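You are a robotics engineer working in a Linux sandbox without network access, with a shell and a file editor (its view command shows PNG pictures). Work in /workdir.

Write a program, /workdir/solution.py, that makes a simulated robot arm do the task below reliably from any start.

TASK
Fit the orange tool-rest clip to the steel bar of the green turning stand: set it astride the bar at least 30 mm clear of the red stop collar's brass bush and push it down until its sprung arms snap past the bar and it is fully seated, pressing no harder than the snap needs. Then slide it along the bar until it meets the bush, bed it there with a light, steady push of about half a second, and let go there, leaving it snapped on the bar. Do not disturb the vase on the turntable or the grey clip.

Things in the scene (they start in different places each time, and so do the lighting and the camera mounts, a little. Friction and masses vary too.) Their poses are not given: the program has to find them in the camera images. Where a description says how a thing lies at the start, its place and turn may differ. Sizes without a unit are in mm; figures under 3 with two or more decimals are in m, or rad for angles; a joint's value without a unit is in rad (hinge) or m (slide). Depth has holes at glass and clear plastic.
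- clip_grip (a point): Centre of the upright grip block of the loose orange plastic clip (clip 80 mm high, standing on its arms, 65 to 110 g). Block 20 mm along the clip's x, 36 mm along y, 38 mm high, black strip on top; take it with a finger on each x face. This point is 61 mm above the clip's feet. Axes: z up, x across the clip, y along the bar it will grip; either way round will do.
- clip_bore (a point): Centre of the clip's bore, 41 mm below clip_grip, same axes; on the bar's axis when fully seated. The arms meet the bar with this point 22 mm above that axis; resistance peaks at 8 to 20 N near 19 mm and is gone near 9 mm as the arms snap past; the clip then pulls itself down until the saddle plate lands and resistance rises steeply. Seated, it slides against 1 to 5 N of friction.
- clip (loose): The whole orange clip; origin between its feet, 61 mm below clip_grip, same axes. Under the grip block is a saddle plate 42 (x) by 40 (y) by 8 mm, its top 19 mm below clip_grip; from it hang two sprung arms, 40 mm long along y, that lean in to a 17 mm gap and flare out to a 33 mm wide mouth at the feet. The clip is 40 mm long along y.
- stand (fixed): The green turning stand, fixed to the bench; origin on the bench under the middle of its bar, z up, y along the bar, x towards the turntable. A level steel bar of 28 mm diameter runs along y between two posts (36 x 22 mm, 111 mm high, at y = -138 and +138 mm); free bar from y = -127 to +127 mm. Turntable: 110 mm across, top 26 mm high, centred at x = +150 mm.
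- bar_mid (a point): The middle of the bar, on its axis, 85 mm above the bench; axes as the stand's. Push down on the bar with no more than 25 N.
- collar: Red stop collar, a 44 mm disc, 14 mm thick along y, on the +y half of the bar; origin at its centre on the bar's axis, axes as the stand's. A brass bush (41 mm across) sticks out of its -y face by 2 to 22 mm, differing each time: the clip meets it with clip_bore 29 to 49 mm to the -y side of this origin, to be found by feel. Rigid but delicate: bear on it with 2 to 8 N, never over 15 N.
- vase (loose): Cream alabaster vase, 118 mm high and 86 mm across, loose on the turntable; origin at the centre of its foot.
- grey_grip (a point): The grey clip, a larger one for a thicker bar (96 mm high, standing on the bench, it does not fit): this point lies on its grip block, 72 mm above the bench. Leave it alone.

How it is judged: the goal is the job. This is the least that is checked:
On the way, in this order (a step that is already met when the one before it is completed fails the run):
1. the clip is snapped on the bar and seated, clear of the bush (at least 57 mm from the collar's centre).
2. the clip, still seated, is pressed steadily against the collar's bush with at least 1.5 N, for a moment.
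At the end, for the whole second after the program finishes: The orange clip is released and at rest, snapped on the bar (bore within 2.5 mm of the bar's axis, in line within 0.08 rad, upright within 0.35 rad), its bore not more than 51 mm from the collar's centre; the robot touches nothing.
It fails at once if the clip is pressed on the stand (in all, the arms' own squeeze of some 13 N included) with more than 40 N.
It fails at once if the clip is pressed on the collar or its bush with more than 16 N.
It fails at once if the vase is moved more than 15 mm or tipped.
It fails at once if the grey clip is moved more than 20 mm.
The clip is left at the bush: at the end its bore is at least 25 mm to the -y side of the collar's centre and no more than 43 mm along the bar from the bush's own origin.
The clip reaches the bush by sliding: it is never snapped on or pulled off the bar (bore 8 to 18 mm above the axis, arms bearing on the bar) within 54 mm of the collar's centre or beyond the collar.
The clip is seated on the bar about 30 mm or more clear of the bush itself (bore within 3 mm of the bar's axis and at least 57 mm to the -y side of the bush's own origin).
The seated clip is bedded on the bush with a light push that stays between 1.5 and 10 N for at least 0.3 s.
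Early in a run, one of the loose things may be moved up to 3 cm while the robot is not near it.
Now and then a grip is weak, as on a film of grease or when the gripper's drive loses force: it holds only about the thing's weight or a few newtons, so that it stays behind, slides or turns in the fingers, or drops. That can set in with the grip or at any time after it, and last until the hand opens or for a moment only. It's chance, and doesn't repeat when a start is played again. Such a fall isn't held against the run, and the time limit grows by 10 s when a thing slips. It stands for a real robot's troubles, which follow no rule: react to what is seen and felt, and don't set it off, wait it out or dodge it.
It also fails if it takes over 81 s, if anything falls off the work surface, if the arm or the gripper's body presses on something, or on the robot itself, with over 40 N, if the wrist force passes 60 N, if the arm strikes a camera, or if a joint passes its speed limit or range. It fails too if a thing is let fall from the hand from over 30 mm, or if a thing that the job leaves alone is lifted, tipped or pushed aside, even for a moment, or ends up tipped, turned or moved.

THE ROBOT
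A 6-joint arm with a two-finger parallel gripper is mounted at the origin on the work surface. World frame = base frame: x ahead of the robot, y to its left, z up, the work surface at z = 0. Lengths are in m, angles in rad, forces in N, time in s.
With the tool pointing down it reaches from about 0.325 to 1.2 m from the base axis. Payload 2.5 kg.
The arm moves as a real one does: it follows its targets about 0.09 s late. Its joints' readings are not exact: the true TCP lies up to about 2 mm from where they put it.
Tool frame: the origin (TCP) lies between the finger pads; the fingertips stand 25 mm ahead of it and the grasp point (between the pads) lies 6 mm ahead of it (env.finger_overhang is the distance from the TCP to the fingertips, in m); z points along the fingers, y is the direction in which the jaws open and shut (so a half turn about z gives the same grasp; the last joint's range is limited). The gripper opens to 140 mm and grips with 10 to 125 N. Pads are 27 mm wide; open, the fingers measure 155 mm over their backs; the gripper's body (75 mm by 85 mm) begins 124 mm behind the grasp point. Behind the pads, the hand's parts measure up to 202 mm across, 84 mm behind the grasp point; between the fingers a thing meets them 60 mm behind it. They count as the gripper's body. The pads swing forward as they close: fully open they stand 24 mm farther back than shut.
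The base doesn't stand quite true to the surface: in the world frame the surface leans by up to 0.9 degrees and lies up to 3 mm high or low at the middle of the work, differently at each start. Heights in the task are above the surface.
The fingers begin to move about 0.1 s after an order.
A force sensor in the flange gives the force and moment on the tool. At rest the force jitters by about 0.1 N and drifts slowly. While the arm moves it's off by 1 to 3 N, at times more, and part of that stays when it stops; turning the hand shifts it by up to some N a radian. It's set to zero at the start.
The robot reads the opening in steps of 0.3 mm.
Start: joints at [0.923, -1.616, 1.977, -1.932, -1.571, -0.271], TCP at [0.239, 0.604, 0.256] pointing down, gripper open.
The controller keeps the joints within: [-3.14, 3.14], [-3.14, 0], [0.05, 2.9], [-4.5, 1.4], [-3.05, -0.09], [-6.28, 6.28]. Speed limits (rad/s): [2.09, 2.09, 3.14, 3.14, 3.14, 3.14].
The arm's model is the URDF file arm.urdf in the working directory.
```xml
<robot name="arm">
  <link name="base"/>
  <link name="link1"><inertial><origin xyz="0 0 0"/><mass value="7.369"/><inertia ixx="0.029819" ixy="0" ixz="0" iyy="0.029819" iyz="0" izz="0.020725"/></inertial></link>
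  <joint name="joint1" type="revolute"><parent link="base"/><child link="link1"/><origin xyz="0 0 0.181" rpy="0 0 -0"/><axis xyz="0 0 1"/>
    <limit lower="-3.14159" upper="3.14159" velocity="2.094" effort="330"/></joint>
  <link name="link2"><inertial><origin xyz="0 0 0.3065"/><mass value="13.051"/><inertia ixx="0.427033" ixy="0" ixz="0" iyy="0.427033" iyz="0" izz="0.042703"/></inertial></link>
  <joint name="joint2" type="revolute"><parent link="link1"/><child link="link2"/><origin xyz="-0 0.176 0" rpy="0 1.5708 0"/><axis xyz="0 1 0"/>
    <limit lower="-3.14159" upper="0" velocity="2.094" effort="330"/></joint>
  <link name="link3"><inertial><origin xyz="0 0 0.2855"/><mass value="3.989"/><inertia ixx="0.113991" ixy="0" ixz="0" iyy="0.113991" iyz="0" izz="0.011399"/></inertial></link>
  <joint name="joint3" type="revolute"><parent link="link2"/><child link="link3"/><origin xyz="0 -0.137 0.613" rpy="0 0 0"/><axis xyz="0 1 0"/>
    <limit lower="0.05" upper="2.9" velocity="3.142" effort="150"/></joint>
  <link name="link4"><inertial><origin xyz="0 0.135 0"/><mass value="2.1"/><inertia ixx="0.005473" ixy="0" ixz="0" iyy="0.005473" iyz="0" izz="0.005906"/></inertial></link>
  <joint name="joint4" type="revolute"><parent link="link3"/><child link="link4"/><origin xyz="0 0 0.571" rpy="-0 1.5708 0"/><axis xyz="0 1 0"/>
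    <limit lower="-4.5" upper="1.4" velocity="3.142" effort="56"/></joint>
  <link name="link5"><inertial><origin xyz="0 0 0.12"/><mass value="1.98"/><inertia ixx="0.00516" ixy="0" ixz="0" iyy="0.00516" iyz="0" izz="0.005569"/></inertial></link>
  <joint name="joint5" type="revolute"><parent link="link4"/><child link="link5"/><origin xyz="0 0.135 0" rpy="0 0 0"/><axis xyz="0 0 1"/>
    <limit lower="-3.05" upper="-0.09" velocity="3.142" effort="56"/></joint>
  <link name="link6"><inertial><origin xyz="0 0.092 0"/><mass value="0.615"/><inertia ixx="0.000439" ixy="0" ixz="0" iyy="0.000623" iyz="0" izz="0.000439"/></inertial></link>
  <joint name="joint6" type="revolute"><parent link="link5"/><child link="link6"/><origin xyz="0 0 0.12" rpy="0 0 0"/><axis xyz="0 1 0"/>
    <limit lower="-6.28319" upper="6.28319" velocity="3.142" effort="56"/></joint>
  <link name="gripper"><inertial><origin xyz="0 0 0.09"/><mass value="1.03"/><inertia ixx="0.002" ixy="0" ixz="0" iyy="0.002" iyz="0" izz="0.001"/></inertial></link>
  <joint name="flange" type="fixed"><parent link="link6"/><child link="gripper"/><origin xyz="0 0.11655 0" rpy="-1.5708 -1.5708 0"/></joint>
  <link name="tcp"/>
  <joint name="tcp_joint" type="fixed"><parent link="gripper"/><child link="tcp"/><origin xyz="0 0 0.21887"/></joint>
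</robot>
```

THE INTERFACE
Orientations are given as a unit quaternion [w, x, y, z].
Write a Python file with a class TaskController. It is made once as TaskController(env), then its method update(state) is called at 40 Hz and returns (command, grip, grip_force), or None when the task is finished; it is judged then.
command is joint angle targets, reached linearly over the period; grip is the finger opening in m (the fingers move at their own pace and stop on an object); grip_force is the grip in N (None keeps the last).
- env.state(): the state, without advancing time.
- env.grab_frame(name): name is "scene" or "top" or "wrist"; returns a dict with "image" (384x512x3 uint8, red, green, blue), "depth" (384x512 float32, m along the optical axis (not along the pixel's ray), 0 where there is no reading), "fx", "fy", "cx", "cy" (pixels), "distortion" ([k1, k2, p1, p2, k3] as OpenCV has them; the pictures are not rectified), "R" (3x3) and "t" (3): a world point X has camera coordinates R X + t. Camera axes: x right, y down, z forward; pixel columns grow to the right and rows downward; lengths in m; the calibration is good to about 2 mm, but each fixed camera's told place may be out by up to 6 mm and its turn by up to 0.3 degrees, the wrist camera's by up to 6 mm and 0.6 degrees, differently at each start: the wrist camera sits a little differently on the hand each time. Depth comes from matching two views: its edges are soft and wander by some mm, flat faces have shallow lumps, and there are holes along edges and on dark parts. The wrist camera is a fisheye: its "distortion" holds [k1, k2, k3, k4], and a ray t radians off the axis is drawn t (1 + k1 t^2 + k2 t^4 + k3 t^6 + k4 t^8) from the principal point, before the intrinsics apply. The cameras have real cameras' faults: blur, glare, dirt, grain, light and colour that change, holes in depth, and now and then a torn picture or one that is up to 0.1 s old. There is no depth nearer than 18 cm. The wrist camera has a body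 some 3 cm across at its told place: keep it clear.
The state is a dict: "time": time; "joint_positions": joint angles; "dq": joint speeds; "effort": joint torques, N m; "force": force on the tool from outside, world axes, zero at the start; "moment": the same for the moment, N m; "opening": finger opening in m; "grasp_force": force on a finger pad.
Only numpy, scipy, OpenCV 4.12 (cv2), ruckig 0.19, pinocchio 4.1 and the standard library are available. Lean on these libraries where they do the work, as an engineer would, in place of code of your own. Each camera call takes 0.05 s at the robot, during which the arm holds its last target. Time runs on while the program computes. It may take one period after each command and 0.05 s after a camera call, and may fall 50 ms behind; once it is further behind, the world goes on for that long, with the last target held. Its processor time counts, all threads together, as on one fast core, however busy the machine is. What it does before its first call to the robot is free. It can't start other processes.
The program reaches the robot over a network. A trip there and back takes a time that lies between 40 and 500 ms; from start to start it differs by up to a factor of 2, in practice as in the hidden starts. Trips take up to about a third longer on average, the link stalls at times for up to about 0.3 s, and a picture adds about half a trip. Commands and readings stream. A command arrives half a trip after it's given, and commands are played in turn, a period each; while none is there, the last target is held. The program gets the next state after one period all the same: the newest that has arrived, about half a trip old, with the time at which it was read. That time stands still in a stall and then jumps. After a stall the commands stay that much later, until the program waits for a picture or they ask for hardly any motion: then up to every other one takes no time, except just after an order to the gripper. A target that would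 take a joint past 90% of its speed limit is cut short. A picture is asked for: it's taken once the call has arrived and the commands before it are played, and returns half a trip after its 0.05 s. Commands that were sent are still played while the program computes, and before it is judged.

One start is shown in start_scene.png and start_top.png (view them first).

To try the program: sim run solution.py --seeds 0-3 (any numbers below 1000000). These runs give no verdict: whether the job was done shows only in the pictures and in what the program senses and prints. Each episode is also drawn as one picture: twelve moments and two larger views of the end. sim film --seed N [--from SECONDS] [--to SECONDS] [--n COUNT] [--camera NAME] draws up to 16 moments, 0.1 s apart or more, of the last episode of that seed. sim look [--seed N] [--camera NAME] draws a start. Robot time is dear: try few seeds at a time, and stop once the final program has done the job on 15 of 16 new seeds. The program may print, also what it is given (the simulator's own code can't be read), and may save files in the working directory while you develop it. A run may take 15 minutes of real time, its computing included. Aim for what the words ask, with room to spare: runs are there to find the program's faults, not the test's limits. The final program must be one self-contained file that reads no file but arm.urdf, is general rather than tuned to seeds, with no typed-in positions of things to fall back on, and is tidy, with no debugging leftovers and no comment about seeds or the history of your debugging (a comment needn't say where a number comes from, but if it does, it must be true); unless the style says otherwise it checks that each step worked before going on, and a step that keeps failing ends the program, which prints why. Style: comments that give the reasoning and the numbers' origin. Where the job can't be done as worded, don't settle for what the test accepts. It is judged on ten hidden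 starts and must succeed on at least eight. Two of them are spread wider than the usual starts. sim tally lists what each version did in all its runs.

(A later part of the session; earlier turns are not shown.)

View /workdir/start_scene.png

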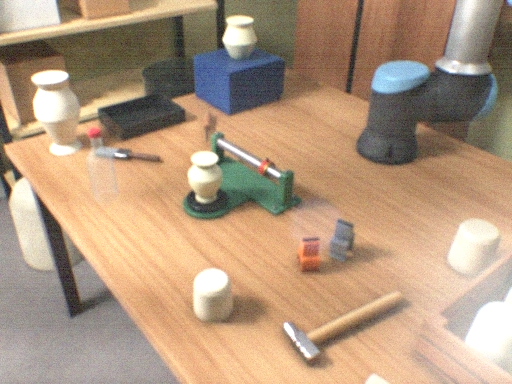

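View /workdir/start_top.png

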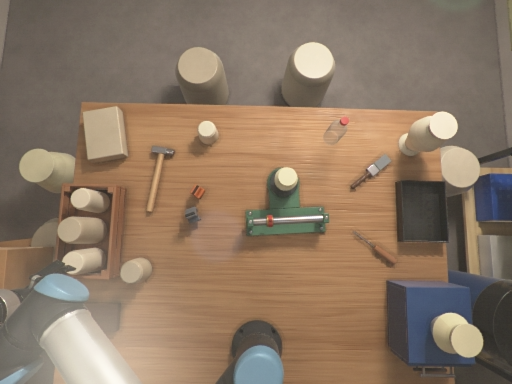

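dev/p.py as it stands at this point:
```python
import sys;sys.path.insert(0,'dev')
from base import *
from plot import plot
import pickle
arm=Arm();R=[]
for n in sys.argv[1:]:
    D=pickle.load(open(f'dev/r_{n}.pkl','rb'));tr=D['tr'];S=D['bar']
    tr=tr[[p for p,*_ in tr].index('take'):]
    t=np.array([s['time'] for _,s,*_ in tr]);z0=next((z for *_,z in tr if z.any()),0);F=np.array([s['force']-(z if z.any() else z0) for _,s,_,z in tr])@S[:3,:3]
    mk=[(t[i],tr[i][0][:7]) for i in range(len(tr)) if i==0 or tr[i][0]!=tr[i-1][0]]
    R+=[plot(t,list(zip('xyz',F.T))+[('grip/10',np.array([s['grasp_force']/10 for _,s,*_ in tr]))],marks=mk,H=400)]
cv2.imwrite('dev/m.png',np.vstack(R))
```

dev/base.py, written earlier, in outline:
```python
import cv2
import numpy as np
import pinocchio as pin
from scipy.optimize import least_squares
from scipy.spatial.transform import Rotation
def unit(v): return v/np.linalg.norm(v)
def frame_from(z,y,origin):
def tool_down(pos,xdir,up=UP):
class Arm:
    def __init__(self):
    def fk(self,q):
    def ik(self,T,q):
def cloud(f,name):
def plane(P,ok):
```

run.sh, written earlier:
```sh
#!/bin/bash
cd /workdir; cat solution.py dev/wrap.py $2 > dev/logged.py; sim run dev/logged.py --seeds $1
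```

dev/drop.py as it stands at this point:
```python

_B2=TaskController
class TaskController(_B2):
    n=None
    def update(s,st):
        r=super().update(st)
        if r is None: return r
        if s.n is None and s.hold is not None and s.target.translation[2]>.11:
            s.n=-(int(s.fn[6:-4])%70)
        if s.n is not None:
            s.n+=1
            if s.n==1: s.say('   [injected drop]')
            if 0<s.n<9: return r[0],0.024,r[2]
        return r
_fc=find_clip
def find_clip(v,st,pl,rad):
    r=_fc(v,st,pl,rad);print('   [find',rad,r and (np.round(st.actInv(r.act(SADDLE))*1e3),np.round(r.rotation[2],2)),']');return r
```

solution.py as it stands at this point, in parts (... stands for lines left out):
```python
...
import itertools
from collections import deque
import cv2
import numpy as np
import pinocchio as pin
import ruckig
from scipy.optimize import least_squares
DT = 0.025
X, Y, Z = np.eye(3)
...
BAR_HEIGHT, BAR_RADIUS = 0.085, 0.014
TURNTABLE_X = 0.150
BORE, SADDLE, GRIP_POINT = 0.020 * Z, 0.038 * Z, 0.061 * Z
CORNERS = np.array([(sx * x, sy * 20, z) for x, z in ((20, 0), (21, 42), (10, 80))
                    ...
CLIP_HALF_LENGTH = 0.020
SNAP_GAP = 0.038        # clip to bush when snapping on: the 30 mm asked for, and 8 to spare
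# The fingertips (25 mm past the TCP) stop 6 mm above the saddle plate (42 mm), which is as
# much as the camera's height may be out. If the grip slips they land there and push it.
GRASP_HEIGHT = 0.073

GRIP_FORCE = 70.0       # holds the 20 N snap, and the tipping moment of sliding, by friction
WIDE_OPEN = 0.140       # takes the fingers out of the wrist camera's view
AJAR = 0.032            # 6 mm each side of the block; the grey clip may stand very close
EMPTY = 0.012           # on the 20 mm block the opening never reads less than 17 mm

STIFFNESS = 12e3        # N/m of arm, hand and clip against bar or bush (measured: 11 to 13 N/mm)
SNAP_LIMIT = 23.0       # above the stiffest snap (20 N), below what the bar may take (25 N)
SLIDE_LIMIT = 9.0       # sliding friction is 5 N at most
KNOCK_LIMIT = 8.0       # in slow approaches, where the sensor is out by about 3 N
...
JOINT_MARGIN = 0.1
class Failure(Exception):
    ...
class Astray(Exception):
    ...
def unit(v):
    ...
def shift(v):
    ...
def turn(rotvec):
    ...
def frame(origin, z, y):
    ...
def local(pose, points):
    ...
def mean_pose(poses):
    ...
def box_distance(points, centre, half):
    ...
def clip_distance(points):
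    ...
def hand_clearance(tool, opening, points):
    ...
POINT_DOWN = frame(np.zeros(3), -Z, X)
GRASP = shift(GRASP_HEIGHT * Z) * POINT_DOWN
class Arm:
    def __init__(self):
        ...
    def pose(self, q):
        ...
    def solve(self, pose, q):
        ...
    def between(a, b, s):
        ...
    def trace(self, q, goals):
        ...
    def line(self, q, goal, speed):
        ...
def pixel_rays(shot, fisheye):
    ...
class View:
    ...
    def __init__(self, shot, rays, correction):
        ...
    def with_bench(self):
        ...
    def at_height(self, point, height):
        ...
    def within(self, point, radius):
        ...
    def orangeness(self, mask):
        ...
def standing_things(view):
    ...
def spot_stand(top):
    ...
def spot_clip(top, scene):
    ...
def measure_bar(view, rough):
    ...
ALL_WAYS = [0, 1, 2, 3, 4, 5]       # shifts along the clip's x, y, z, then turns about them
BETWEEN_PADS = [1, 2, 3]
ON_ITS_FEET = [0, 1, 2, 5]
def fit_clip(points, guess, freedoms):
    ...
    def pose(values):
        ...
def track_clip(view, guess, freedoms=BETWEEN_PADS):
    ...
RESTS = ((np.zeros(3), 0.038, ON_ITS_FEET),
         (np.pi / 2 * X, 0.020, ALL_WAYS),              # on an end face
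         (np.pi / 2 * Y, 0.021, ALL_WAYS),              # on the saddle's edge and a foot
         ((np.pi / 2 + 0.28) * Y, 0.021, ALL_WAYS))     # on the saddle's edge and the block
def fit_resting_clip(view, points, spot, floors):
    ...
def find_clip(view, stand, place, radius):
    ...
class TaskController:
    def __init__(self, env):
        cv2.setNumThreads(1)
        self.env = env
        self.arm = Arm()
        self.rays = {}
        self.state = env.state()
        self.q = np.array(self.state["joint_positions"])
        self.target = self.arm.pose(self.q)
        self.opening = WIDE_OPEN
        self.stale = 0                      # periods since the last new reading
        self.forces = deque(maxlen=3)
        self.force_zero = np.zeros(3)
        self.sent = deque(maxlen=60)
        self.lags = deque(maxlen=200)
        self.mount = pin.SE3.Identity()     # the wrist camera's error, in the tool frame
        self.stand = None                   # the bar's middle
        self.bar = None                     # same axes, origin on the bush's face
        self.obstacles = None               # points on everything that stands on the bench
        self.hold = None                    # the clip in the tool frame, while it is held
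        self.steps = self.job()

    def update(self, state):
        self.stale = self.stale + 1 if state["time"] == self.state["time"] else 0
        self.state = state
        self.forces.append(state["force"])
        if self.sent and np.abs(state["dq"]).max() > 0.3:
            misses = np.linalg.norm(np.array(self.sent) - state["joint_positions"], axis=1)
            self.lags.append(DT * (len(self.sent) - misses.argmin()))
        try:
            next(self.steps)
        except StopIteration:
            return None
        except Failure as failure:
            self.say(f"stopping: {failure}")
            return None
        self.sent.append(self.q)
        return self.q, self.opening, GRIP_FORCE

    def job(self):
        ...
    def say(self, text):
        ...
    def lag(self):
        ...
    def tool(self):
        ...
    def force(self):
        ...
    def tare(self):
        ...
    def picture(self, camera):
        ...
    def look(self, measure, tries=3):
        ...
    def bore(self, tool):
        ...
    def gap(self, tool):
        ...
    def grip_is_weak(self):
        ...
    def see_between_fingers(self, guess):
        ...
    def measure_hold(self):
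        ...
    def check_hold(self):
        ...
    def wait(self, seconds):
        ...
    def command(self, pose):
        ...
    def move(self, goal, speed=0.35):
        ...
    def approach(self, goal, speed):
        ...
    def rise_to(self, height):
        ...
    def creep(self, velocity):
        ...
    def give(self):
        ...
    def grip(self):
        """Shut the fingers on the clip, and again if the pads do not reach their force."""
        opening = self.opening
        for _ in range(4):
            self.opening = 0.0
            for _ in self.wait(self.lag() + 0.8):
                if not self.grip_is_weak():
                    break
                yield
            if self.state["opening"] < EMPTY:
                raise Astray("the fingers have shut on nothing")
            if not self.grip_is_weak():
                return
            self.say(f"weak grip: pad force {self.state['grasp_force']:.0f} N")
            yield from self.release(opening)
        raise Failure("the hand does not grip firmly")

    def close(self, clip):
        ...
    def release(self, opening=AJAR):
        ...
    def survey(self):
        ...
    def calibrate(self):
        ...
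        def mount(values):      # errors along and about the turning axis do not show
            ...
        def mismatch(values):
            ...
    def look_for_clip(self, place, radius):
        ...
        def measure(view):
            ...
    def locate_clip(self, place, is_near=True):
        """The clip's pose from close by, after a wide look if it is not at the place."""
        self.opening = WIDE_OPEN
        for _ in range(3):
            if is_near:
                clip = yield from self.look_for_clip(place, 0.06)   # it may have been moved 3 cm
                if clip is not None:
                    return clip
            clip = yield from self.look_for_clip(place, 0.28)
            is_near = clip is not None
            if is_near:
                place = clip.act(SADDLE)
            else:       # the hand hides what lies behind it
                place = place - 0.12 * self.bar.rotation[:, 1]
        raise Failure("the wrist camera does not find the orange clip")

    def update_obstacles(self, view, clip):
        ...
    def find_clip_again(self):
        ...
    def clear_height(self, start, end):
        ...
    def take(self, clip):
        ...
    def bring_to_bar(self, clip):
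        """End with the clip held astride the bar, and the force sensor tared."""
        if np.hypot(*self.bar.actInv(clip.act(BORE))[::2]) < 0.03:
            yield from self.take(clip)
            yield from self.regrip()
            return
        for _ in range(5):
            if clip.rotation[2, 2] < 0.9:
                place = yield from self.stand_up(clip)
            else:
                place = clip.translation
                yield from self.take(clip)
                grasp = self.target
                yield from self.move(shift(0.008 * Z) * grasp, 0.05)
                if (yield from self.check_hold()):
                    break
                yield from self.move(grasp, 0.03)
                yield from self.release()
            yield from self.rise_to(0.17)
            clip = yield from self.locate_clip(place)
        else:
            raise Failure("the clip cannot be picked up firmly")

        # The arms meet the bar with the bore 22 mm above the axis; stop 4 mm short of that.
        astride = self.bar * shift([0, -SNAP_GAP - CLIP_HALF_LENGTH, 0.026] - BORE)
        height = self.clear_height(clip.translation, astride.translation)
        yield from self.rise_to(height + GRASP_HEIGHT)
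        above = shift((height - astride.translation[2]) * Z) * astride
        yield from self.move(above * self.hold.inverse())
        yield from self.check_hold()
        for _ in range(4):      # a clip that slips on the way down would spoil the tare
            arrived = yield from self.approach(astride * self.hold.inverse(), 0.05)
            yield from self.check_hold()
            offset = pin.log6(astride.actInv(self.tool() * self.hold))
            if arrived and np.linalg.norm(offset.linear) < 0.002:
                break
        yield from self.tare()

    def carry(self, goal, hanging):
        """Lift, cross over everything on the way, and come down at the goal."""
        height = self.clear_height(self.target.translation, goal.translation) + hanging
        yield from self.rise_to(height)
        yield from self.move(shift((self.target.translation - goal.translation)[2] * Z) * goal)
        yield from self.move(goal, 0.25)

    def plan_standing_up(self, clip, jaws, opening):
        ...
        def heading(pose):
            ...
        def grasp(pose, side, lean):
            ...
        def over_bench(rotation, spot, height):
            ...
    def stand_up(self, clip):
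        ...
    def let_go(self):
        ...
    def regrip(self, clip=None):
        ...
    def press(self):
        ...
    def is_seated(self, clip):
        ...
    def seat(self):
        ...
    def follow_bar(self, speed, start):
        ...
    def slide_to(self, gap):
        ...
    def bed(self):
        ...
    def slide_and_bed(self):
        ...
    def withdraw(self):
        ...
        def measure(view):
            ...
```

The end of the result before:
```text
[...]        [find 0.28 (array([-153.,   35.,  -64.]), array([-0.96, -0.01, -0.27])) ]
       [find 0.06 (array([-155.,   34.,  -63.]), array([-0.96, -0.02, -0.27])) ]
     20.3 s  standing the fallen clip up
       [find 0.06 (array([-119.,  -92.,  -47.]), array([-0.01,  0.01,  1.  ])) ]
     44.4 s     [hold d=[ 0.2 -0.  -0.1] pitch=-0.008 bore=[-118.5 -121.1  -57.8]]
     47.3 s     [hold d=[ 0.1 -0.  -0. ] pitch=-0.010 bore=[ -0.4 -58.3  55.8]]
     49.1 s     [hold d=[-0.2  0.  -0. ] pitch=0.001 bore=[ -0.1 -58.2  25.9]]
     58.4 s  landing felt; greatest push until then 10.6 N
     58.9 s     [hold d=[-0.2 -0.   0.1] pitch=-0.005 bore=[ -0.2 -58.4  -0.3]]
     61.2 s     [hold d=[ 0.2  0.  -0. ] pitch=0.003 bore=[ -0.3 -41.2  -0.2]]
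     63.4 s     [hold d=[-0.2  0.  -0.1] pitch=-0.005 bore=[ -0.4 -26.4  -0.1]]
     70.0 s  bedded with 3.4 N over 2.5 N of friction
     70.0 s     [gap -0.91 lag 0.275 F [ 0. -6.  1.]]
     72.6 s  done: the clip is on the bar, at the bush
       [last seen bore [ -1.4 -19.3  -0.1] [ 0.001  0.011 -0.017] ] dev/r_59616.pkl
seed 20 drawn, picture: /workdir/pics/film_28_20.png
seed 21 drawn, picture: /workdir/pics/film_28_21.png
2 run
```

```bash
cd /workdir; python3 dev/p.py 21320 59616; python3 - <<'E'
import pickle,numpy as np,sys
sys.path.insert(0,'dev')
from base import Arm
a=Arm();D=pickle.load(open('dev/r_59616.pkl','rb'));S=D['bar']
for p,s,q,z in D['tr'][::3]:
    if np.linalg.norm(s['force'])>14 and s['time']>10:
        T=a.fk(s['joint_positions']);print(p,round(s['time'],2),np.round(s['force'],1),round(s['grasp_force']),round(s['opening']*1e3),np.round((T.translation-S[:3,3])@S[:3,:3]*1e3+[0,0,85],1),T.rotation[2].round(2))
E
```

View /workdir/dev/m.png

```text
release 26.32 [-4.2 -0.4 18.6] 77 31 [-112.7 -174.8   42.6] [-0.01 -0.03 -1.  ]
release 26.4 [-4.7 -3.8 44.8] 81 31 [-110.5 -175.9   39.2] [-0.01 -0.02 -1.  ]
release 26.48 [-4.6 -4.1 49.7] 82 31 [-109.5 -176.5   37.4] [-0.02 -0.02 -1.  ]
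release 26.56 [-4.4 -3.1 50.4] 83 31 [-109.2 -176.5   37. ] [-0.02 -0.02 -1.  ]
```

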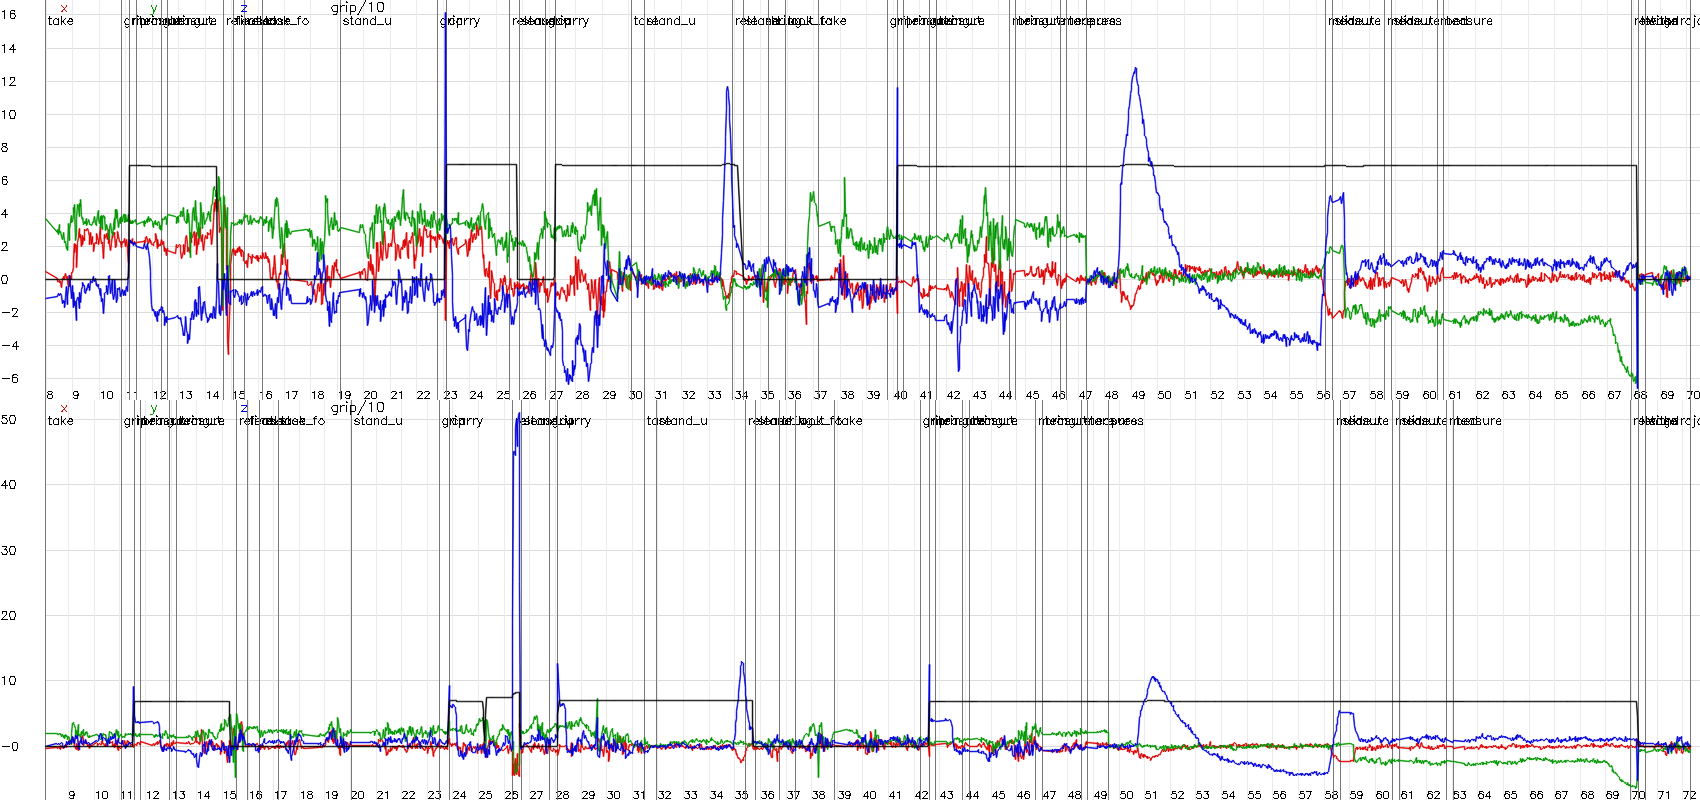

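```bash
cd /workdir; python3 - <<'E'
s=open('solution.py').read()
def rep(a,b):
    global s
    assert s.count(a)==1,a
    s=s.replace(a,b)
rep('''WIDE_OPEN = 0.140''','''LIGHT_GRIP = 12.0       # carries the clip's 1 N, but lets it slide if it meets the bench early
WIDE_OPEN = 0.140''')
rep('''        self.opening = WIDE_OPEN
        self.stale''','''        self.opening, self.grip_force = WIDE_OPEN, GRIP_FORCE
        self.stale''')
rep("return self.q, self.opening, GRIP_FORCE","return self.q, self.opening, self.grip_force")
rep('''            self.opening = 0.0
''','''            self.opening, self.grip_force = 0.0, GRIP_FORCE
''')
rep('''"""Lift, cross over everything on the way, and come down at the goal."""''','''"""Lift the clip, which hangs so far below the TCP, cross over everything on the way,
        and come down at the goal."""''')
rep('''        yield from self.move(goal, 0.25)
''','''        if self.state["opening"] < EMPTY:
            raise Astray("the fingers have shut on nothing")
        self.grip_force = LIGHT_GRIP
        yield from self.move(goal, 0.15)
''')
rep('''        if np.hypot(*self.bar.actInv(clip.act(BORE))[::2]) < 0.03:
''','''        if np.hypot(*self.bar.actInv(clip.act(BORE))[::2]) < 0.018:     # snapped on already
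''')
open('solution.py','w').write(s)
E
sed -n '/^class TaskController/,$p' solution.py; awk 'length>100{print FILENAME": "FNR}' solution.py
```

```bash
cd /workdir; sed 's/s.hold is not None and s.target.translation\[2\]>.11/s.hold is not None and abs(s.bore(s.target)[0])<.003 and abs(s.gap(s.target)-.038)<.004 and 0<s.bore(s.target)[2]<.06/; s/%70/%16/' dev/drop.py > dev/drop2.py; dev/run.sh 24-25 dev/drop2.py; dev/run.sh 21 dev/drop.py
```

```text
class TaskController:
    def __init__(self, env):
        cv2.setNumThreads(1)
        self.env = env
        self.arm = Arm()
        self.rays = {}
        self.state = env.state()
        self.q = np.array(self.state["joint_positions"])
        self.target = self.arm.pose(self.q)
        self.opening, self.grip_force = WIDE_OPEN, GRIP_FORCE
        self.stale = 0                      # periods since the last new reading
        self.forces = deque(maxlen=3)
        self.force_zero = np.zeros(3)
        self.sent = deque(maxlen=60)
        self.lags = deque(maxlen=200)
        self.mount = pin.SE3.Identity()     # the wrist camera's error, in the tool frame
        self.stand = None                   # the bar's middle
        self.bar = None                     # same axes, origin on the bush's face
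        self.obstacles = None               # points on everything that stands on the bench
        self.hold = None                    # the clip in the tool frame, while it is held
        self.steps = self.job()

    def update(self, state):
        self.stale = self.stale + 1 if state["time"] == self.state["time"] else 0
        self.state = state
        self.forces.append(state["force"])
        if self.sent and np.abs(state["dq"]).max() > 0.3:
            misses = np.linalg.norm(np.array(self.sent) - state["joint_positions"], axis=1)
            self.lags.append(DT * (len(self.sent) - misses.argmin()))
        try:
            next(self.steps)
        except StopIteration:
            return None
        except Failure as failure:
            self.say(f"stopping: {failure}")
            return None
        self.sent.append(self.q)
        return self.q, self.opening, self.grip_force

    def job(self):
        place = self.survey()
        yield from self.calibrate()
        clip = yield from self.locate_clip(place)
        for _ in range(4):
            try:
                yield from self.bring_to_bar(clip)
                yield from self.seat()
                yield from self.slide_and_bed()
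                yield from self.withdraw()
                self.say("done: the clip is on the bar, at the bush")
                return
            except Astray as reason:
                self.say(reason)
                clip = yield from self.find_clip_again()
        raise Failure("the clip keeps going astray")

    def say(self, text):
        print(f"{self.state['time']:5.1f} s  {text}")

    # ------------------------------------------------------------ sensing

    def lag(self):
        """Time from giving a command to reading its result, as seen in the fast moves."""
        return float(np.median(self.lags))

    def tool(self):
        return self.arm.pose(self.state["joint_positions"])

    def force(self):
        """Force on the tool since the last tare, in the stand's axes."""
        return (np.mean(self.forces, axis=0) - self.force_zero) @ self.bar.rotation

    def tare(self):
        """Every move shifts the sensor's zero, so it is taken anew, at rest, before contact."""
        yield from self.wait(self.lag())
        readings = []
        for _ in self.wait(0.2):
            readings.append(self.state["force"])
            yield
        self.force_zero = np.mean(readings, axis=0)

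    def picture(self, camera):
        shot = self.env.grab_frame(camera)
        self.state = self.env.state()
        if camera not in self.rays:
            self.rays[camera] = pixel_rays(shot, fisheye=camera == "wrist")
        correction = pin.SE3.Identity()
        if camera == "wrist":
            correction = self.tool() * self.mount * self.tool().inverse()
        return View(shot, self.rays[camera], correction)

    def look(self, measure, tries=3):
        """What measure makes of a wrist picture, or None if it makes nothing of any."""
        yield from self.wait(0.25)      # the arm is 0.09 s late and a picture may be 0.1 s old
        for _ in range(tries):
            result = measure(self.picture("wrist"))
            if result is not None:
                return result
        return None

    def bore(self, tool):
        """The held clip's bore in the bar's frame."""
        return self.bar.actInv((tool * self.hold).act(BORE))

    def gap(self, tool):
        """Distance from the held clip to the bush."""
        return -self.bore(tool)[1] - CLIP_HALF_LENGTH

    def grip_is_weak(self):
        return self.state["grasp_force"] < 0.6 * GRIP_FORCE

    def see_between_fingers(self, guess):
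        """The clip's pose in the world, from a guess at it in the tool frame."""
        clip = yield from self.look(lambda view: track_clip(view, self.tool() * guess))
        if clip is None:
            raise Astray("the clip is not seen between the fingers")
        return clip

    def measure_hold(self):
        seen = yield from self.see_between_fingers(self.hold)
        self.hold = self.tool().actInv(seen)
        # A pitch as small as the fit's scatter is not real, and must not be steered out.
        if np.linalg.norm(pin.log3(GRASP.rotation @ self.hold.rotation)) < 0.02:
            self.hold = shift(self.hold.act(GRIP_POINT)) * POINT_DOWN.inverse() * shift(-GRIP_POINT)

    def check_hold(self):
        """Measure the clip in the hand; true if it has not slipped and is firmly gripped."""
        before = self.hold
        yield from self.measure_hold()
        slip = np.linalg.norm(self.hold.act(GRIP_POINT) - before.act(GRIP_POINT))
        twist = np.linalg.norm(pin.log3(before.rotation.T @ self.hold.rotation))
        firm = slip < 0.0015 and twist < 0.04 and not self.grip_is_weak()
        if not firm:
            self.say(f"poor grip: clip moved {1e3 * slip:.1f} mm and {twist:.2f} rad, "
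                     f"pad force {self.state['grasp_force']:.0f} N")
        return firm

    # ------------------------------------------------------------ moving

    def wait(self, seconds):
        for _ in range(round(seconds / DT)):
            yield

    def command(self, pose):
        if self.hold is not None and self.state["opening"] < EMPTY:
            raise Astray("the fingers have shut on nothing")
        q = self.arm.solve(pose, self.q)
        if q is None:
            raise Failure("a pose is out of the arm's reach")
        self.q, self.target = q, pose

    def move(self, goal, speed=0.35):
        for pose in self.arm.line(self.q, goal, speed):
            self.command(pose)
            yield

    def approach(self, goal, speed):
        """Move slowly in among things; false if a knock made it go back. Fast moves cannot be
        guarded like this, since a stall of the link jolts the sensor as much."""
        start, zero = self.target, np.mean(self.forces, axis=0)
        for _ in self.move(goal, speed):
            yield
            if np.linalg.norm(self.target.translation - start.translation) < speed * self.lag() / 2:
                zero = np.mean(self.forces, axis=0)     # these readings are of the move before
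            elif np.linalg.norm(np.mean(self.forces, axis=0) - zero) > KNOCK_LIMIT:
                yield from self.move(start, 0.1)
                return False
        return True

    def rise_to(self, height):
        if height > self.target.translation[2] + 0.001:
            yield from self.move(shift((height - self.target.translation[2]) * Z) * self.target, 0.25)

    def creep(self, velocity):
        """One period at a velocity in the stand's axes; no blind steps while the link stalls."""
        if self.stale < 2:
            self.command(shift(self.bar.rotation @ velocity * DT) * self.target)
        yield

    def give(self):
        """Speed per newton of force error: half of it is made up per lag, without overshoot."""
        return 0.5 / (STIFFNESS * self.lag())

    def grip(self):
        """Shut the fingers on the clip, and again if the pads do not reach their force."""
        opening = self.opening
        for _ in range(4):
            self.opening, self.grip_force = 0.0, GRIP_FORCE
            for _ in self.wait(self.lag() + 0.8):
                if not self.grip_is_weak():
                    break
                yield
            if self.state["opening"] < EMPTY:
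                raise Astray("the fingers have shut on nothing")
            if not self.grip_is_weak():
                return
            self.say(f"weak grip: pad force {self.state['grasp_force']:.0f} N")
            yield from self.release(opening)
        raise Failure("the hand does not grip firmly")

    def close(self, clip):
        """Grip an upright clip that is at the given pose, and measure how it is held."""
        for _ in range(3):
            yield from self.grip()
            self.hold = self.target.actInv(clip)
            yield from self.measure_hold()
            if not self.grip_is_weak():
                return
            self.say(f"the grip has faded to {self.state['grasp_force']:.0f} N")
            yield from self.release()
        raise Failure("the grip keeps fading")

    def release(self, opening=AJAR):
        self.opening, self.hold = opening, None
        for _ in self.wait(3.0):
            if self.state["opening"] > opening - 0.003:
                return
            yield
        raise Failure("the hand does not open")

    # ------------------------------------------------------------ finding things

    def survey(self):
        """Find the stand roughly, note the obstacles, and return the clip's rough place."""
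        for _ in range(5):
            top, scene = (self.picture(camera).with_bench() for camera in ("top", "scene"))
            self.stand, place = spot_stand(top), spot_clip(top, scene)
            if self.stand is not None and place is not None:
                others = (top.height > 0.02) & (top.height < 0.25) & ~top.within(place, 0.04)
                self.obstacles = top.points[others]
                return place
        raise Failure("the fixed cameras do not show both the stand and the orange clip")

    def calibrate(self):
        """Measure the bar twice, turning the hand between. The mount's error turns with the
        hand and the bar does not, so the correction is the one that makes both agree."""
        over = self.stand * shift(0.095 * Z) * POINT_DOWN       # 35 mm above the vase
        turned = over * turn(2.8 * Z)
        if self.arm.trace(self.q, [turned, over]) is None:
            turned = over * turn(-2.8 * Z)
        sights = []
        for pose in (turned, over):
            yield from self.move(pose, 0.5)
            yield from self.wait(0.3)
            shots = (measure_bar(self.picture("wrist").with_bench(), self.stand) for _ in range(6))
            bars = list(itertools.islice((bar for bar in shots if bar is not None), 3))
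            if not bars:
                raise Failure("the wrist camera does not show the bar and the bush")
            sights.append((self.tool(), self.tool().actInv(mean_pose(bars))))

        def mount(values):      # errors along and about the turning axis do not show
            return pin.exp6(np.insert(values, [2, 4], 0))

        def mismatch(values):
            first, second = (tool * mount(values) * seen for tool, seen in sights)
            return pin.log6(first.actInv(second)).vector * [1, 1, 1, 0.1, 0.1, 0.1]

        fit = least_squares(mismatch, np.zeros(4))
        if np.abs(fit.fun).max() > 0.002 or np.abs(fit.x[:2]).max() > 0.012:
            raise Failure("the two views of the bar disagree")
        self.mount = mount(fit.x)
        self.bar = sights[1][0] * self.mount * sights[1][1]
        self.stand = self.bar * shift(self.bar.actInv(self.stand.translation)[1] * Y)

    def look_for_clip(self, place, radius):
        """Bring the camera over a place, high enough to see the radius, and find the clip."""
        def measure(view):
            clip = find_clip(view.with_bench(), self.stand, place, radius)
            if clip is not None:
                self.update_obstacles(view, clip)
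            return clip

        # The camera sits 70 mm along the tool's x and 19 mm against its y.
        over = pin.SE3(self.bar.rotation, np.append(place[:2], 0.14 + radius / 2))
        yield from self.move(over * POINT_DOWN * shift([-0.06, 0.019, 0]))
        return (yield from self.look(measure, tries=2))

    def locate_clip(self, place, is_near=True):
        """The clip's pose from close by, after a wide look if it is not at the place."""
        self.opening = WIDE_OPEN
        for _ in range(3):
            if is_near:
                clip = yield from self.look_for_clip(place, 0.06)   # it may have been moved 3 cm
                if clip is not None:
                    return clip
            clip = yield from self.look_for_clip(place, 0.28)
            is_near = clip is not None
            if is_near:
                place = clip.act(SADDLE)
            else:       # the hand hides what lies behind it
                place = place - 0.12 * self.bar.rotation[:, 1]
        raise Failure("the wrist camera does not find the orange clip")

    def update_obstacles(self, view, clip):
        """Round the clip, the wrist picture is newer and finer than the survey."""
        fresh = view.points[view.solid & (view.height > 0.007) & (view.height < 0.15)
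                            & view.within(clip.translation, 0.15)][::3]
        fresh = fresh[clip_distance(local(clip, fresh)) > 0.008]
        far = np.linalg.norm((self.obstacles - clip.translation)[:, :2], axis=1) > 0.08
        self.obstacles = np.vstack([self.obstacles[far], fresh])

    def find_clip_again(self):
        place = self.tool().translation
        yield from self.release()
        yield from self.rise_to(0.22)
        yield from self.release(WIDE_OPEN)
        across, along, _ = self.bar.actInv(place)
        if abs(across) < 0.02 and along < 0:        # it may be sitting astride the bar
            astride = self.bar * shift([0, along, 0.01] - BORE)
            clip = yield from self.look(lambda view: track_clip(view, astride, ALL_WAYS), tries=2)
            if clip is not None:
                return clip
        return (yield from self.locate_clip(place, is_near=False))

    # ------------------------------------------------------------ picking up

    def clear_height(self, start, end):
        """Height that passes 20 mm over all within 50 mm of the way between two places."""
        way, offsets = (end - start)[:2], (self.obstacles - start)[:, :2]
        share = np.clip(offsets @ way / (way @ way + 1e-9), 0, 1)
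        near = np.linalg.norm(offsets - share[:, None] * way, axis=1) < 0.05
        return self.obstacles[near, 2].max(initial=0.02) + 0.02

    def take(self, clip):
        """Come down on an upright clip, the way round that needs least turning, and grip it."""
        if clip.rotation[:, 1] @ self.bar.rotation[:, 1] < 0:
            clip = clip * turn(np.pi * Z)
        self.opening = AJAR
        yield from self.move(clip * shift(0.075 * Z) * GRASP)       # fingertips above the posts
        if not (yield from self.approach(clip * GRASP, 0.08)):
            raise Astray("the fingers met something on the way to the clip")
        yield from self.close(clip)

    def bring_to_bar(self, clip):
        """End with the clip held astride the bar, and the force sensor tared."""
        if np.hypot(*self.bar.actInv(clip.act(BORE))[::2]) < 0.018:     # snapped on already
            yield from self.take(clip)
            yield from self.regrip()
            return
        for _ in range(5):
            if clip.rotation[2, 2] < 0.9:
                place = yield from self.stand_up(clip)
            else:
                place = clip.translation
                yield from self.take(clip)
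                grasp = self.target
                yield from self.move(shift(0.008 * Z) * grasp, 0.05)
                if (yield from self.check_hold()):
                    break
                yield from self.move(grasp, 0.03)
                yield from self.release()
            yield from self.rise_to(0.17)
            clip = yield from self.locate_clip(place)
        else:
            raise Failure("the clip cannot be picked up firmly")

        # The arms meet the bar with the bore 22 mm above the axis; stop 4 mm short of that.
        astride = self.bar * shift([0, -SNAP_GAP - CLIP_HALF_LENGTH, 0.026] - BORE)
        height = self.clear_height(clip.translation, astride.translation)
        yield from self.rise_to(height + GRASP_HEIGHT)
        above = shift((height - astride.translation[2]) * Z) * astride
        yield from self.move(above * self.hold.inverse())
        yield from self.check_hold()
        for _ in range(4):      # a clip that slips on the way down would spoil the tare
            arrived = yield from self.approach(astride * self.hold.inverse(), 0.05)
            yield from self.check_hold()
            offset = pin.log6(astride.actInv(self.tool() * self.hold))
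            if arrived and np.linalg.norm(offset.linear) < 0.002:
                break
        yield from self.tare()

    def carry(self, goal, hanging):
        """Lift the clip, which hangs so far below the TCP, cross over everything on the way,
        and come down at the goal."""
        height = self.clear_height(self.target.translation, goal.translation) + hanging
        yield from self.rise_to(height)
        yield from self.move(shift((self.target.translation - goal.translation)[2] * Z) * goal)
        if self.state["opening"] < EMPTY:
            raise Astray("the fingers have shut on nothing")
        self.grip_force = LIGHT_GRIP
        yield from self.move(goal, 0.15)

    def plan_standing_up(self, clip, jaws, opening):
        """Tool poses that take the lying clip from above, lay it down where there is room,
        take it again leaning towards its head, and stand it up leaning the other way; and
        the place where it then stands. jaws is the clip's level axis, in its own frame."""
        up = self.bar.rotation[:, 2]
        bench = self.bar.translation @ up - BAR_HEIGHT
        obstacles = np.unique(np.round(self.obstacles / 0.005), axis=0) * 0.005
        obstacles = obstacles[np.linalg.norm(obstacles - clip.translation, axis=1) < 0.6]

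        def heading(pose):
            return np.arctan2(pose.rotation[1, 2], pose.rotation[0, 2])

        def grasp(pose, side, lean):
            # Fingertips 8 mm past the block's middle, their corners off the saddle and the bench.
            axis = side * pose.rotation @ jaws
            head = unit(np.cross(axis, up))
            head *= np.sign(head @ pose.rotation[:, 2])
            fingers = -np.cos(lean) * unit(up - axis * (up @ axis)) - np.sin(lean) * head
            tool = frame(pose.act(GRIP_POINT + 0.002 * Z), fingers, axis) * shift(-0.017 * Z)
            corner = tool.act(0.025 * Z) @ up - 0.0135 * np.sin(lean) - bench
            return shift(max(0.007 - corner, 0) * up) * tool

        def over_bench(rotation, spot, height):
            lowest = (CORNERS @ rotation.T @ up).min()
            return pin.SE3(rotation, spot + (bench + height - lowest - spot @ up) * up)

        sides = [side for side in (1, -1)
                 if hand_clearance(grasp(clip, side, 0), opening, obstacles) > -0.003]
        sides.sort(key=lambda side: -side * (clip.rotation @ jaws) @ self.target.rotation[:, 1])
        steps = np.arange(-0.28, 0.29, 0.04)
        spots = sorted((clip.translation + (x, y, 0) for x in steps for y in steps),
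                       key=lambda spot: np.linalg.norm(spot - clip.translation))
        lean = np.arccos(clip.rotation[:, 2] @ up) / 2
        for spot, side in itertools.product(spots, sides):
            if (not 0.42 < np.hypot(*spot[:2]) < 0.8
                    or np.linalg.norm((obstacles - spot)[:, :2], axis=1).min() < 0.08):
                continue
            # Leaning across the arm's plane, not in it, keeps the wrist's links high.
            yaw = (np.arctan2(spot[1], spot[0]) - heading(clip)) % np.pi - np.pi / 2
            for yaw in (yaw, yaw - np.copysign(np.pi, yaw)):
                lying = over_bench(pin.exp3(yaw * up) @ clip.rotation, spot, 0.002)
                righting = pin.Quaternion.FromTwoVectors(lying.rotation[:, 2], up).matrix()
                standing = over_bench(righting @ lying.rotation, spot, 0.007)
                first, second = grasp(clip, side, 0), grasp(shift(-0.002 * up) * lying, side, lean)
                route = [first, lying * clip.actInv(first), second, standing * lying.actInv(second)]
                if (all(hand_clearance(pose, opening, obstacles) > 0.02 for pose in route[1:])
                        and self.arm.trace(self.q, route) is not None):
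                    return route, spot
        raise Failure("there is no room for the hand to stand the fallen clip up")

    def stand_up(self, clip):
        """Put a lying clip back on its feet, and return the place."""
        self.say("standing the fallen clip up")
        on_end_face = abs(clip.rotation[2, 1]) > abs(clip.rotation[2, 0])
        jaws, opening = (X, AJAR + 0.004) if on_end_face else (Y, AJAR + 0.020)
        (take, lay, retake, hover), place = self.plan_standing_up(clip, jaws, opening)
        self.opening = opening
        yield from self.move(shift((0.19 - take.translation[2]) * Z) * take)
        if not (yield from self.approach(take, 0.1)):
            raise Astray("the fingers met something on the way to the clip")
        yield from self.grip()
        yield from self.carry(lay, hanging=0.04)
        yield from self.release(opening)
        yield from self.move(retake)
        yield from self.grip()
        yield from self.carry(hover, hanging=0.08)
        yield from self.tare()
        while self.force()[2] < 1.5 and (hover.translation - self.target.translation)[2] < 0.016:
            yield from self.creep(-0.001 / self.lag() * Z)      # overshoots by 1 mm: 12 N
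        yield from self.move(shift(0.0008 * Z) * self.target)
        yield from self.release(opening + 0.008)
        yield from self.move(shift(0.04 * Z) * self.target * shift(-0.04 * Z), 0.2)
        return place

    # ------------------------------------------------------------ on the bar

    def let_go(self):
        """Open the fingers and return where the clip then is."""
        guess = self.hold
        yield from self.release()
        return (yield from self.see_between_fingers(guess))

    def regrip(self, clip=None):
        """Let go of the clip on the bar, which ends a weak grip, and take it again squarely.
        If it has been let go already, clip is its pose."""
        self.say("gripping the clip anew")
        if clip is None:
            clip = yield from self.let_go()
        _, along, height = self.bar.actInv(clip.act(GRIP_POINT))
        square = self.bar * shift([0, along, height] - GRIP_POINT)
        yield from self.move(square * GRASP, 0.05)
        yield from self.tare()
        yield from self.close(square)

    def press(self):
        """Push the clip down; true if the saddle plate is felt to land."""
        # After landing the arm goes on for one lag: 0.45 mm makes that about 5 N.
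        slow = 0.00045 / self.lag()
        least, peak = np.inf, 0.0
        while (height := self.bore(self.target)[2]) > -0.002:
            across, _, push = self.force()
            peak = max(peak, push)
            if push > SNAP_LIMIT:
                yield from self.move(shift(0.004 * Z) * self.target, 0.05)
                self.say(f"backed off from {push:.0f} N")
                return False
            # Past the snap a rise can only be the landing; near the seat, where the clip
            # pulls itself down, so can any resistance at all.
            if height < 0.008:
                least = min(least, push)
                if push > 0.5 and (push > least + 2.5 or height < 0.003):
                    self.say(f"landing felt; greatest push until then {peak:.1f} N")
                    return True
            # In a weak grip the clip may run ahead and land anywhere in the last 9 mm.
            speed = np.clip((height - 0.007) / 0.4, slow, 0.005)
            yield from self.creep(self.give() * across * X - speed * Z)
        return False

    def is_seated(self, clip):
        across, _, height = self.bar.actInv(clip.act(BORE))
        pitch = np.linalg.norm(np.cross(clip.rotation[:, 1], self.bar.rotation[:, 1]))
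        return np.hypot(across, height) < 0.002 and pitch < 0.05

    def seat(self):
        """End with the clip felt and seen to be seated, and firmly held."""
        firm = True
        for _ in range(6):
            landed = yield from self.press()
            firm = (yield from self.check_hold()) and firm
            if landed and firm and self.is_seated(self.tool() * self.hold):
                return
            # Above 9 mm the arms would throw the clip off, so it is not let go until well below.
            if self.bore(self.tool())[2] < 0.004 and (landed or not firm):
                yield from self.regrip()
                firm = True
        raise Failure("the clip does not seat on the bar")

    def follow_bar(self, speed, start):
        """One period along the bar, giving way sideways and bearing down with 1 N.

        It gives no more than 0.7 mm from the start: a clip that tips in a weak grip pushes
        the fingers up, and following that would lever it off the bar.
        """
        velocity = self.give() * (self.force() - 1.0 * Z)
        strayed = (self.target.translation - start.translation) @ self.bar.rotation
        velocity[(np.abs(strayed) > 0.0007) & (strayed * velocity > 0)] = 0
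        velocity[1] = speed
        yield from self.creep(velocity)

    def slide_to(self, gap):
        """Slide to a distance from the bush, in legs too short to slip off the block unseen."""
        for _ in range(8):
            way = self.gap(self.target) - gap
            if abs(way) < 0.0015:
                return
            start, leg = self.target, min(abs(way), 0.017)
            while abs(self.gap(self.target) - self.gap(start)) < leg and not self.grip_is_weak():
                if abs(self.force()[1]) > SLIDE_LIMIT:
                    break
                yield from self.follow_bar(0.010 * np.sign(way), start)
            stuck = abs(self.force()[1]) > SLIDE_LIMIT
            if stuck or not (yield from self.check_hold()):
                yield from self.regrip()
                yield from self.seat()
        raise Failure("the clip does not slide along the bar")

    def bed(self):
        """Feel for the bush and bear on it for half a second; true if that was felt."""
        start, drags = self.target, []
        # Run up to 1.5 mm short of the bush, measuring the friction once the clip is moving.
        while self.gap(self.target) > 0.0015:
            if self.gap(start) - self.gap(self.tool()) > 0.0005:
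                drags.append(-self.force()[1])
                if len(drags) > 10 and drags[-1] > np.median(drags) + 1.5:
                    break
            yield from self.follow_bar(0.0006 / self.lag(), start)
        friction = np.median(drags) if drags else -self.force()[1]
        # At rest the bush takes the push beyond friction, and some of the friction's share if
        # that relaxes. This keeps both cases within 2 to 8 N.
        wanted = np.clip(7.8 - friction, 3.0, 4.5)
        since = self.state["time"]
        for _ in self.wait(14.0):
            push = -self.force()[1] - friction
            if not 2.0 < push < 8.0:
                since = self.state["time"]
            elif self.state["time"] - since > 0.45:     # it lasts until the fingers open
                self.say(f"bedded with {push:.1f} N over {friction:.1f} N of friction")
                return True
            if self.gap(self.tool()) < -0.0025 or self.grip_is_weak():
                break
            yield from self.follow_bar(self.give() * (wanted - push), start)
        self.say("the bush was not felt")
        return False

    def slide_and_bed(self):
        """End with the clip bedded on the bush and let go."""
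        for _ in range(4):
            yield from self.slide_to(0.006)
            if (yield from self.bed()):
                held = self.tool() * self.hold
                clip = yield from self.let_go()
                # Had the clip slipped, the push that was felt need not have been the bush's.
                if self.is_seated(clip) and np.linalg.norm(clip.act(BORE) - held.act(BORE)) < 0.0013:
                    return
                self.say("the clip was not left seated at the bush")
                yield from self.regrip(clip)
            else:
                yield from self.regrip()
            yield from self.seat()
        raise Failure("the clip cannot be bedded on the bush")

    def withdraw(self):
        """Lift the hand clear and see that the clip stays upright at the bush."""
        yield from self.move(self.target * shift(-0.06 * Z), 0.1)
        bedded = self.bar * shift(-CLIP_HALF_LENGTH * Y - BORE)

        def measure(view):
            clip = track_clip(view, bedded, ALL_WAYS)
            stays = (clip is not None and clip.rotation[2, 2] > np.cos(0.25)
                     and np.linalg.norm(clip.act(BORE) - bedded.act(BORE)) < 0.004)
            return clip if stays else None

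        if (yield from self.look(measure)) is None:
            raise Failure("the clip was bedded, but is not seen upright at the bush afterwards")
solution.py: 600
solution.py: 1013
```

```text
seed 24: ran (20.76 s, 0.41 s of it while the program computed)
  peaks (forces smoothed over 0.04 s; joint_speed as a share of its limit): {'wrist_N': 12.12, 'joint_speed': 0.64}
  printed:
       [find 0.06 (array([-56., 450., -46.]), array([0.01, 0.  , 1.  ])) ]
     13.4 s     [hold d=[-0.  0.  0.] pitch=0.003 bore=[-55.9 400.  -56.4]]
     16.9 s     [hold d=[ 0.2 -0.  -0.1] pitch=0.008 bore=[  0.3 -57.4  66.6]]
     17.3 s     [injected drop]
     19.1 s  poor grip: clip moved 22.9 mm and 1.57 rad, pad force 70 N
     19.1 s     [hold d=[-1.6 -0.  22.9] pitch=-1.000 bore=[  0.3 -17.9  84.9]]
     19.1 s  stopping: a pose is out of the arm's reach
       [last seen bore [  0.3 -17.9  84.9] [ 1.575  0.    -0.   ] ] dev/r_9888.pkl
seed 25: stopped at 24.73 s: the force at the wrist passed 60 N (24.73 s, 0.53 s of it while the program computed)
  peaks (forces smoothed over 0.04 s; joint_speed as a share of its limit): {'wrist_N': 63.87, 'joint_speed': 0.64}
  printed:
       [find 0.06 (array([ 87., 322., -46.]), array([-0.01, -0.01,  1.  ])) ]
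     12.9 s     [hold d=[-0.1  0.   0.1] pitch=0.007 bore=[ 87.1 280.5 -55.7]]
     16.0 s     [hold d=[ 0.2 -0.  -0. ] pitch=0.007 bore=[ -0.5 -58.1  61.5]]
     16.3 s     [injected drop]
     16.8 s  the fingers have shut on nothing
     19.0 s  standing the fallen clip up
seed 24 drawn, picture: /workdir/pics/film_30_24.png
seed 25 drawn, picture: /workdir/pics/film_30_25.png
2 run
seed 21: ran (74.63 s, 1.5 s of it while the program computed)
  peaks (forces smoothed over 0.04 s; joint_speed as a share of its limit): {'wrist_N': 10.96, 'joint_speed': 0.65}
  printed:
       [find 0.06 (array([-78., 186., -47.]), array([-0.  ,  0.02,  1.  ])) ]
     13.5 s     [hold d=[0.2 0.  0.1] pitch=-0.015 bore=[-77.4 156.5 -57. ]]
     15.1 s     [injected drop]
     15.6 s  the fingers have shut on nothing
       [find 0.28 (array([-147.,   34.,  -64.]), array([-0.96, -0.01, -0.27])) ]
       [find 0.06 (array([-148.,   32.,  -63.]), array([-0.96, -0.02, -0.28])) ]
     20.4 s  standing the fallen clip up
       [find 0.06 (array([-148.,  -20.,  -47.]), array([-0.01,  0.01,  1.  ])) ]
     44.8 s     [hold d=[ 0.1 -0.   0.1] pitch=-0.002 bore=[-147.8  -49.9  -57.5]]
     47.6 s     [hold d=[ 0.1  0.  -0.1] pitch=-0.007 bore=[ -0.4 -58.3  54.8]]
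     49.2 s     [hold d=[-0.1  0.   0.1] pitch=-0.003 bore=[ -0.1 -58.1  25.8]]
     58.5 s  landing felt; greatest push until then 11.1 N
     59.0 s     [hold d=[ 0.  -0.  -0.1] pitch=-0.012 bore=[  0.  -58.1  -0.2]]
     61.4 s     [hold d=[-0.   0.   0.1] pitch=-0.007 bore=[ -0.1 -41.   -0.2]]
     63.6 s     [hold d=[ 0.2 -0.  -0. ] pitch=-0.000 bore=[ -0.1 -25.8  -0.1]]
     70.2 s  bedded with 3.3 N over 2.3 N of friction
     70.2 s     [gap -1.20 lag 0.275 F [-0.1 -5.6  1. ]]
     72.8 s  done: the clip is on the bar, at the bush
       [last seen bore [ -0.3 -19.3  -0.1] [0.007 0.    0.015] ] dev/r_59616.pkl
seed 21 drawn, picture: /workdir/pics/film_31_21.png
1 run
```

```bash
cd /workdir; python3 - <<'E'
import pickle,numpy as np,cv2
D=pickle.load(open('dev/r_9888.pkl','rb'));f=D['shots'][-2][1]
z=cv2.applyColorMap(np.clip((f['depth']-.17)/.15*255,0,255).astype('u1'),cv2.COLORMAP_TURBO);z[f['depth']==0]=0
cv2.imwrite('dev/m.png',np.hstack([cv2.resize(i[130:290,210:370],None,fx=3,fy=3) for i in(f['image'][...,::-1],z)]))
for p,s,q,_ in D['tr'][-70::4]: print(round(s['time'],2),s['force'].round(1),round(s['opening']*1e3))
E
sim film --seed 25 --from 16.2 --to 24.7 --n 8 --camera wrist
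```

View /workdir/dev/m.png

```text
17.2 [-0.  -0.3 -0.8] 18
17.29 [-0.9 -0.6 -0.7] 18
17.39 [-0.5 -0.6 -1.2] 18
17.49 [-0.2 -0.5 -0.2] 19
17.59 [-0.3 -0.5 -0.7] 24
17.69 [ 0.2 -0.8  0.5] 24
17.8 [-0.8 -0.2 12. ] 15
17.9 [-0.1 -1.7  3.2] 15
17.98 [ 0.3 -0.5 -0.8] 15
18.09 [ 0.2 -0.6 -4.7] 15
18.2 [-0.5  0.1 -3.9] 15
18.3 [ 0.3 -0.2 -0.7] 15
18.39 [-0.6 -0.3 -1.6] 15
18.49 [-0.1 -0.1 -0.9] 15
18.59 [-0.1 -0.3 -1. ] 15
18.69 [ 0.2 -0.5 -1.4] 15
18.79 [-0.2 -0.7 -0.9] 15
18.88 [ 0.2 -0.8 -1.4] 15
picture: /workdir/pics/part_0_25.png
```

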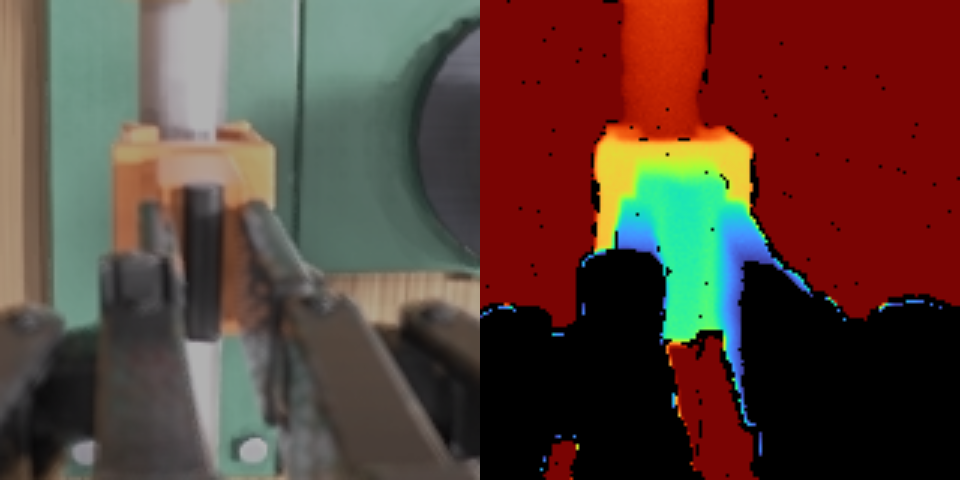

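View /workdir/pics/part_0_25.png

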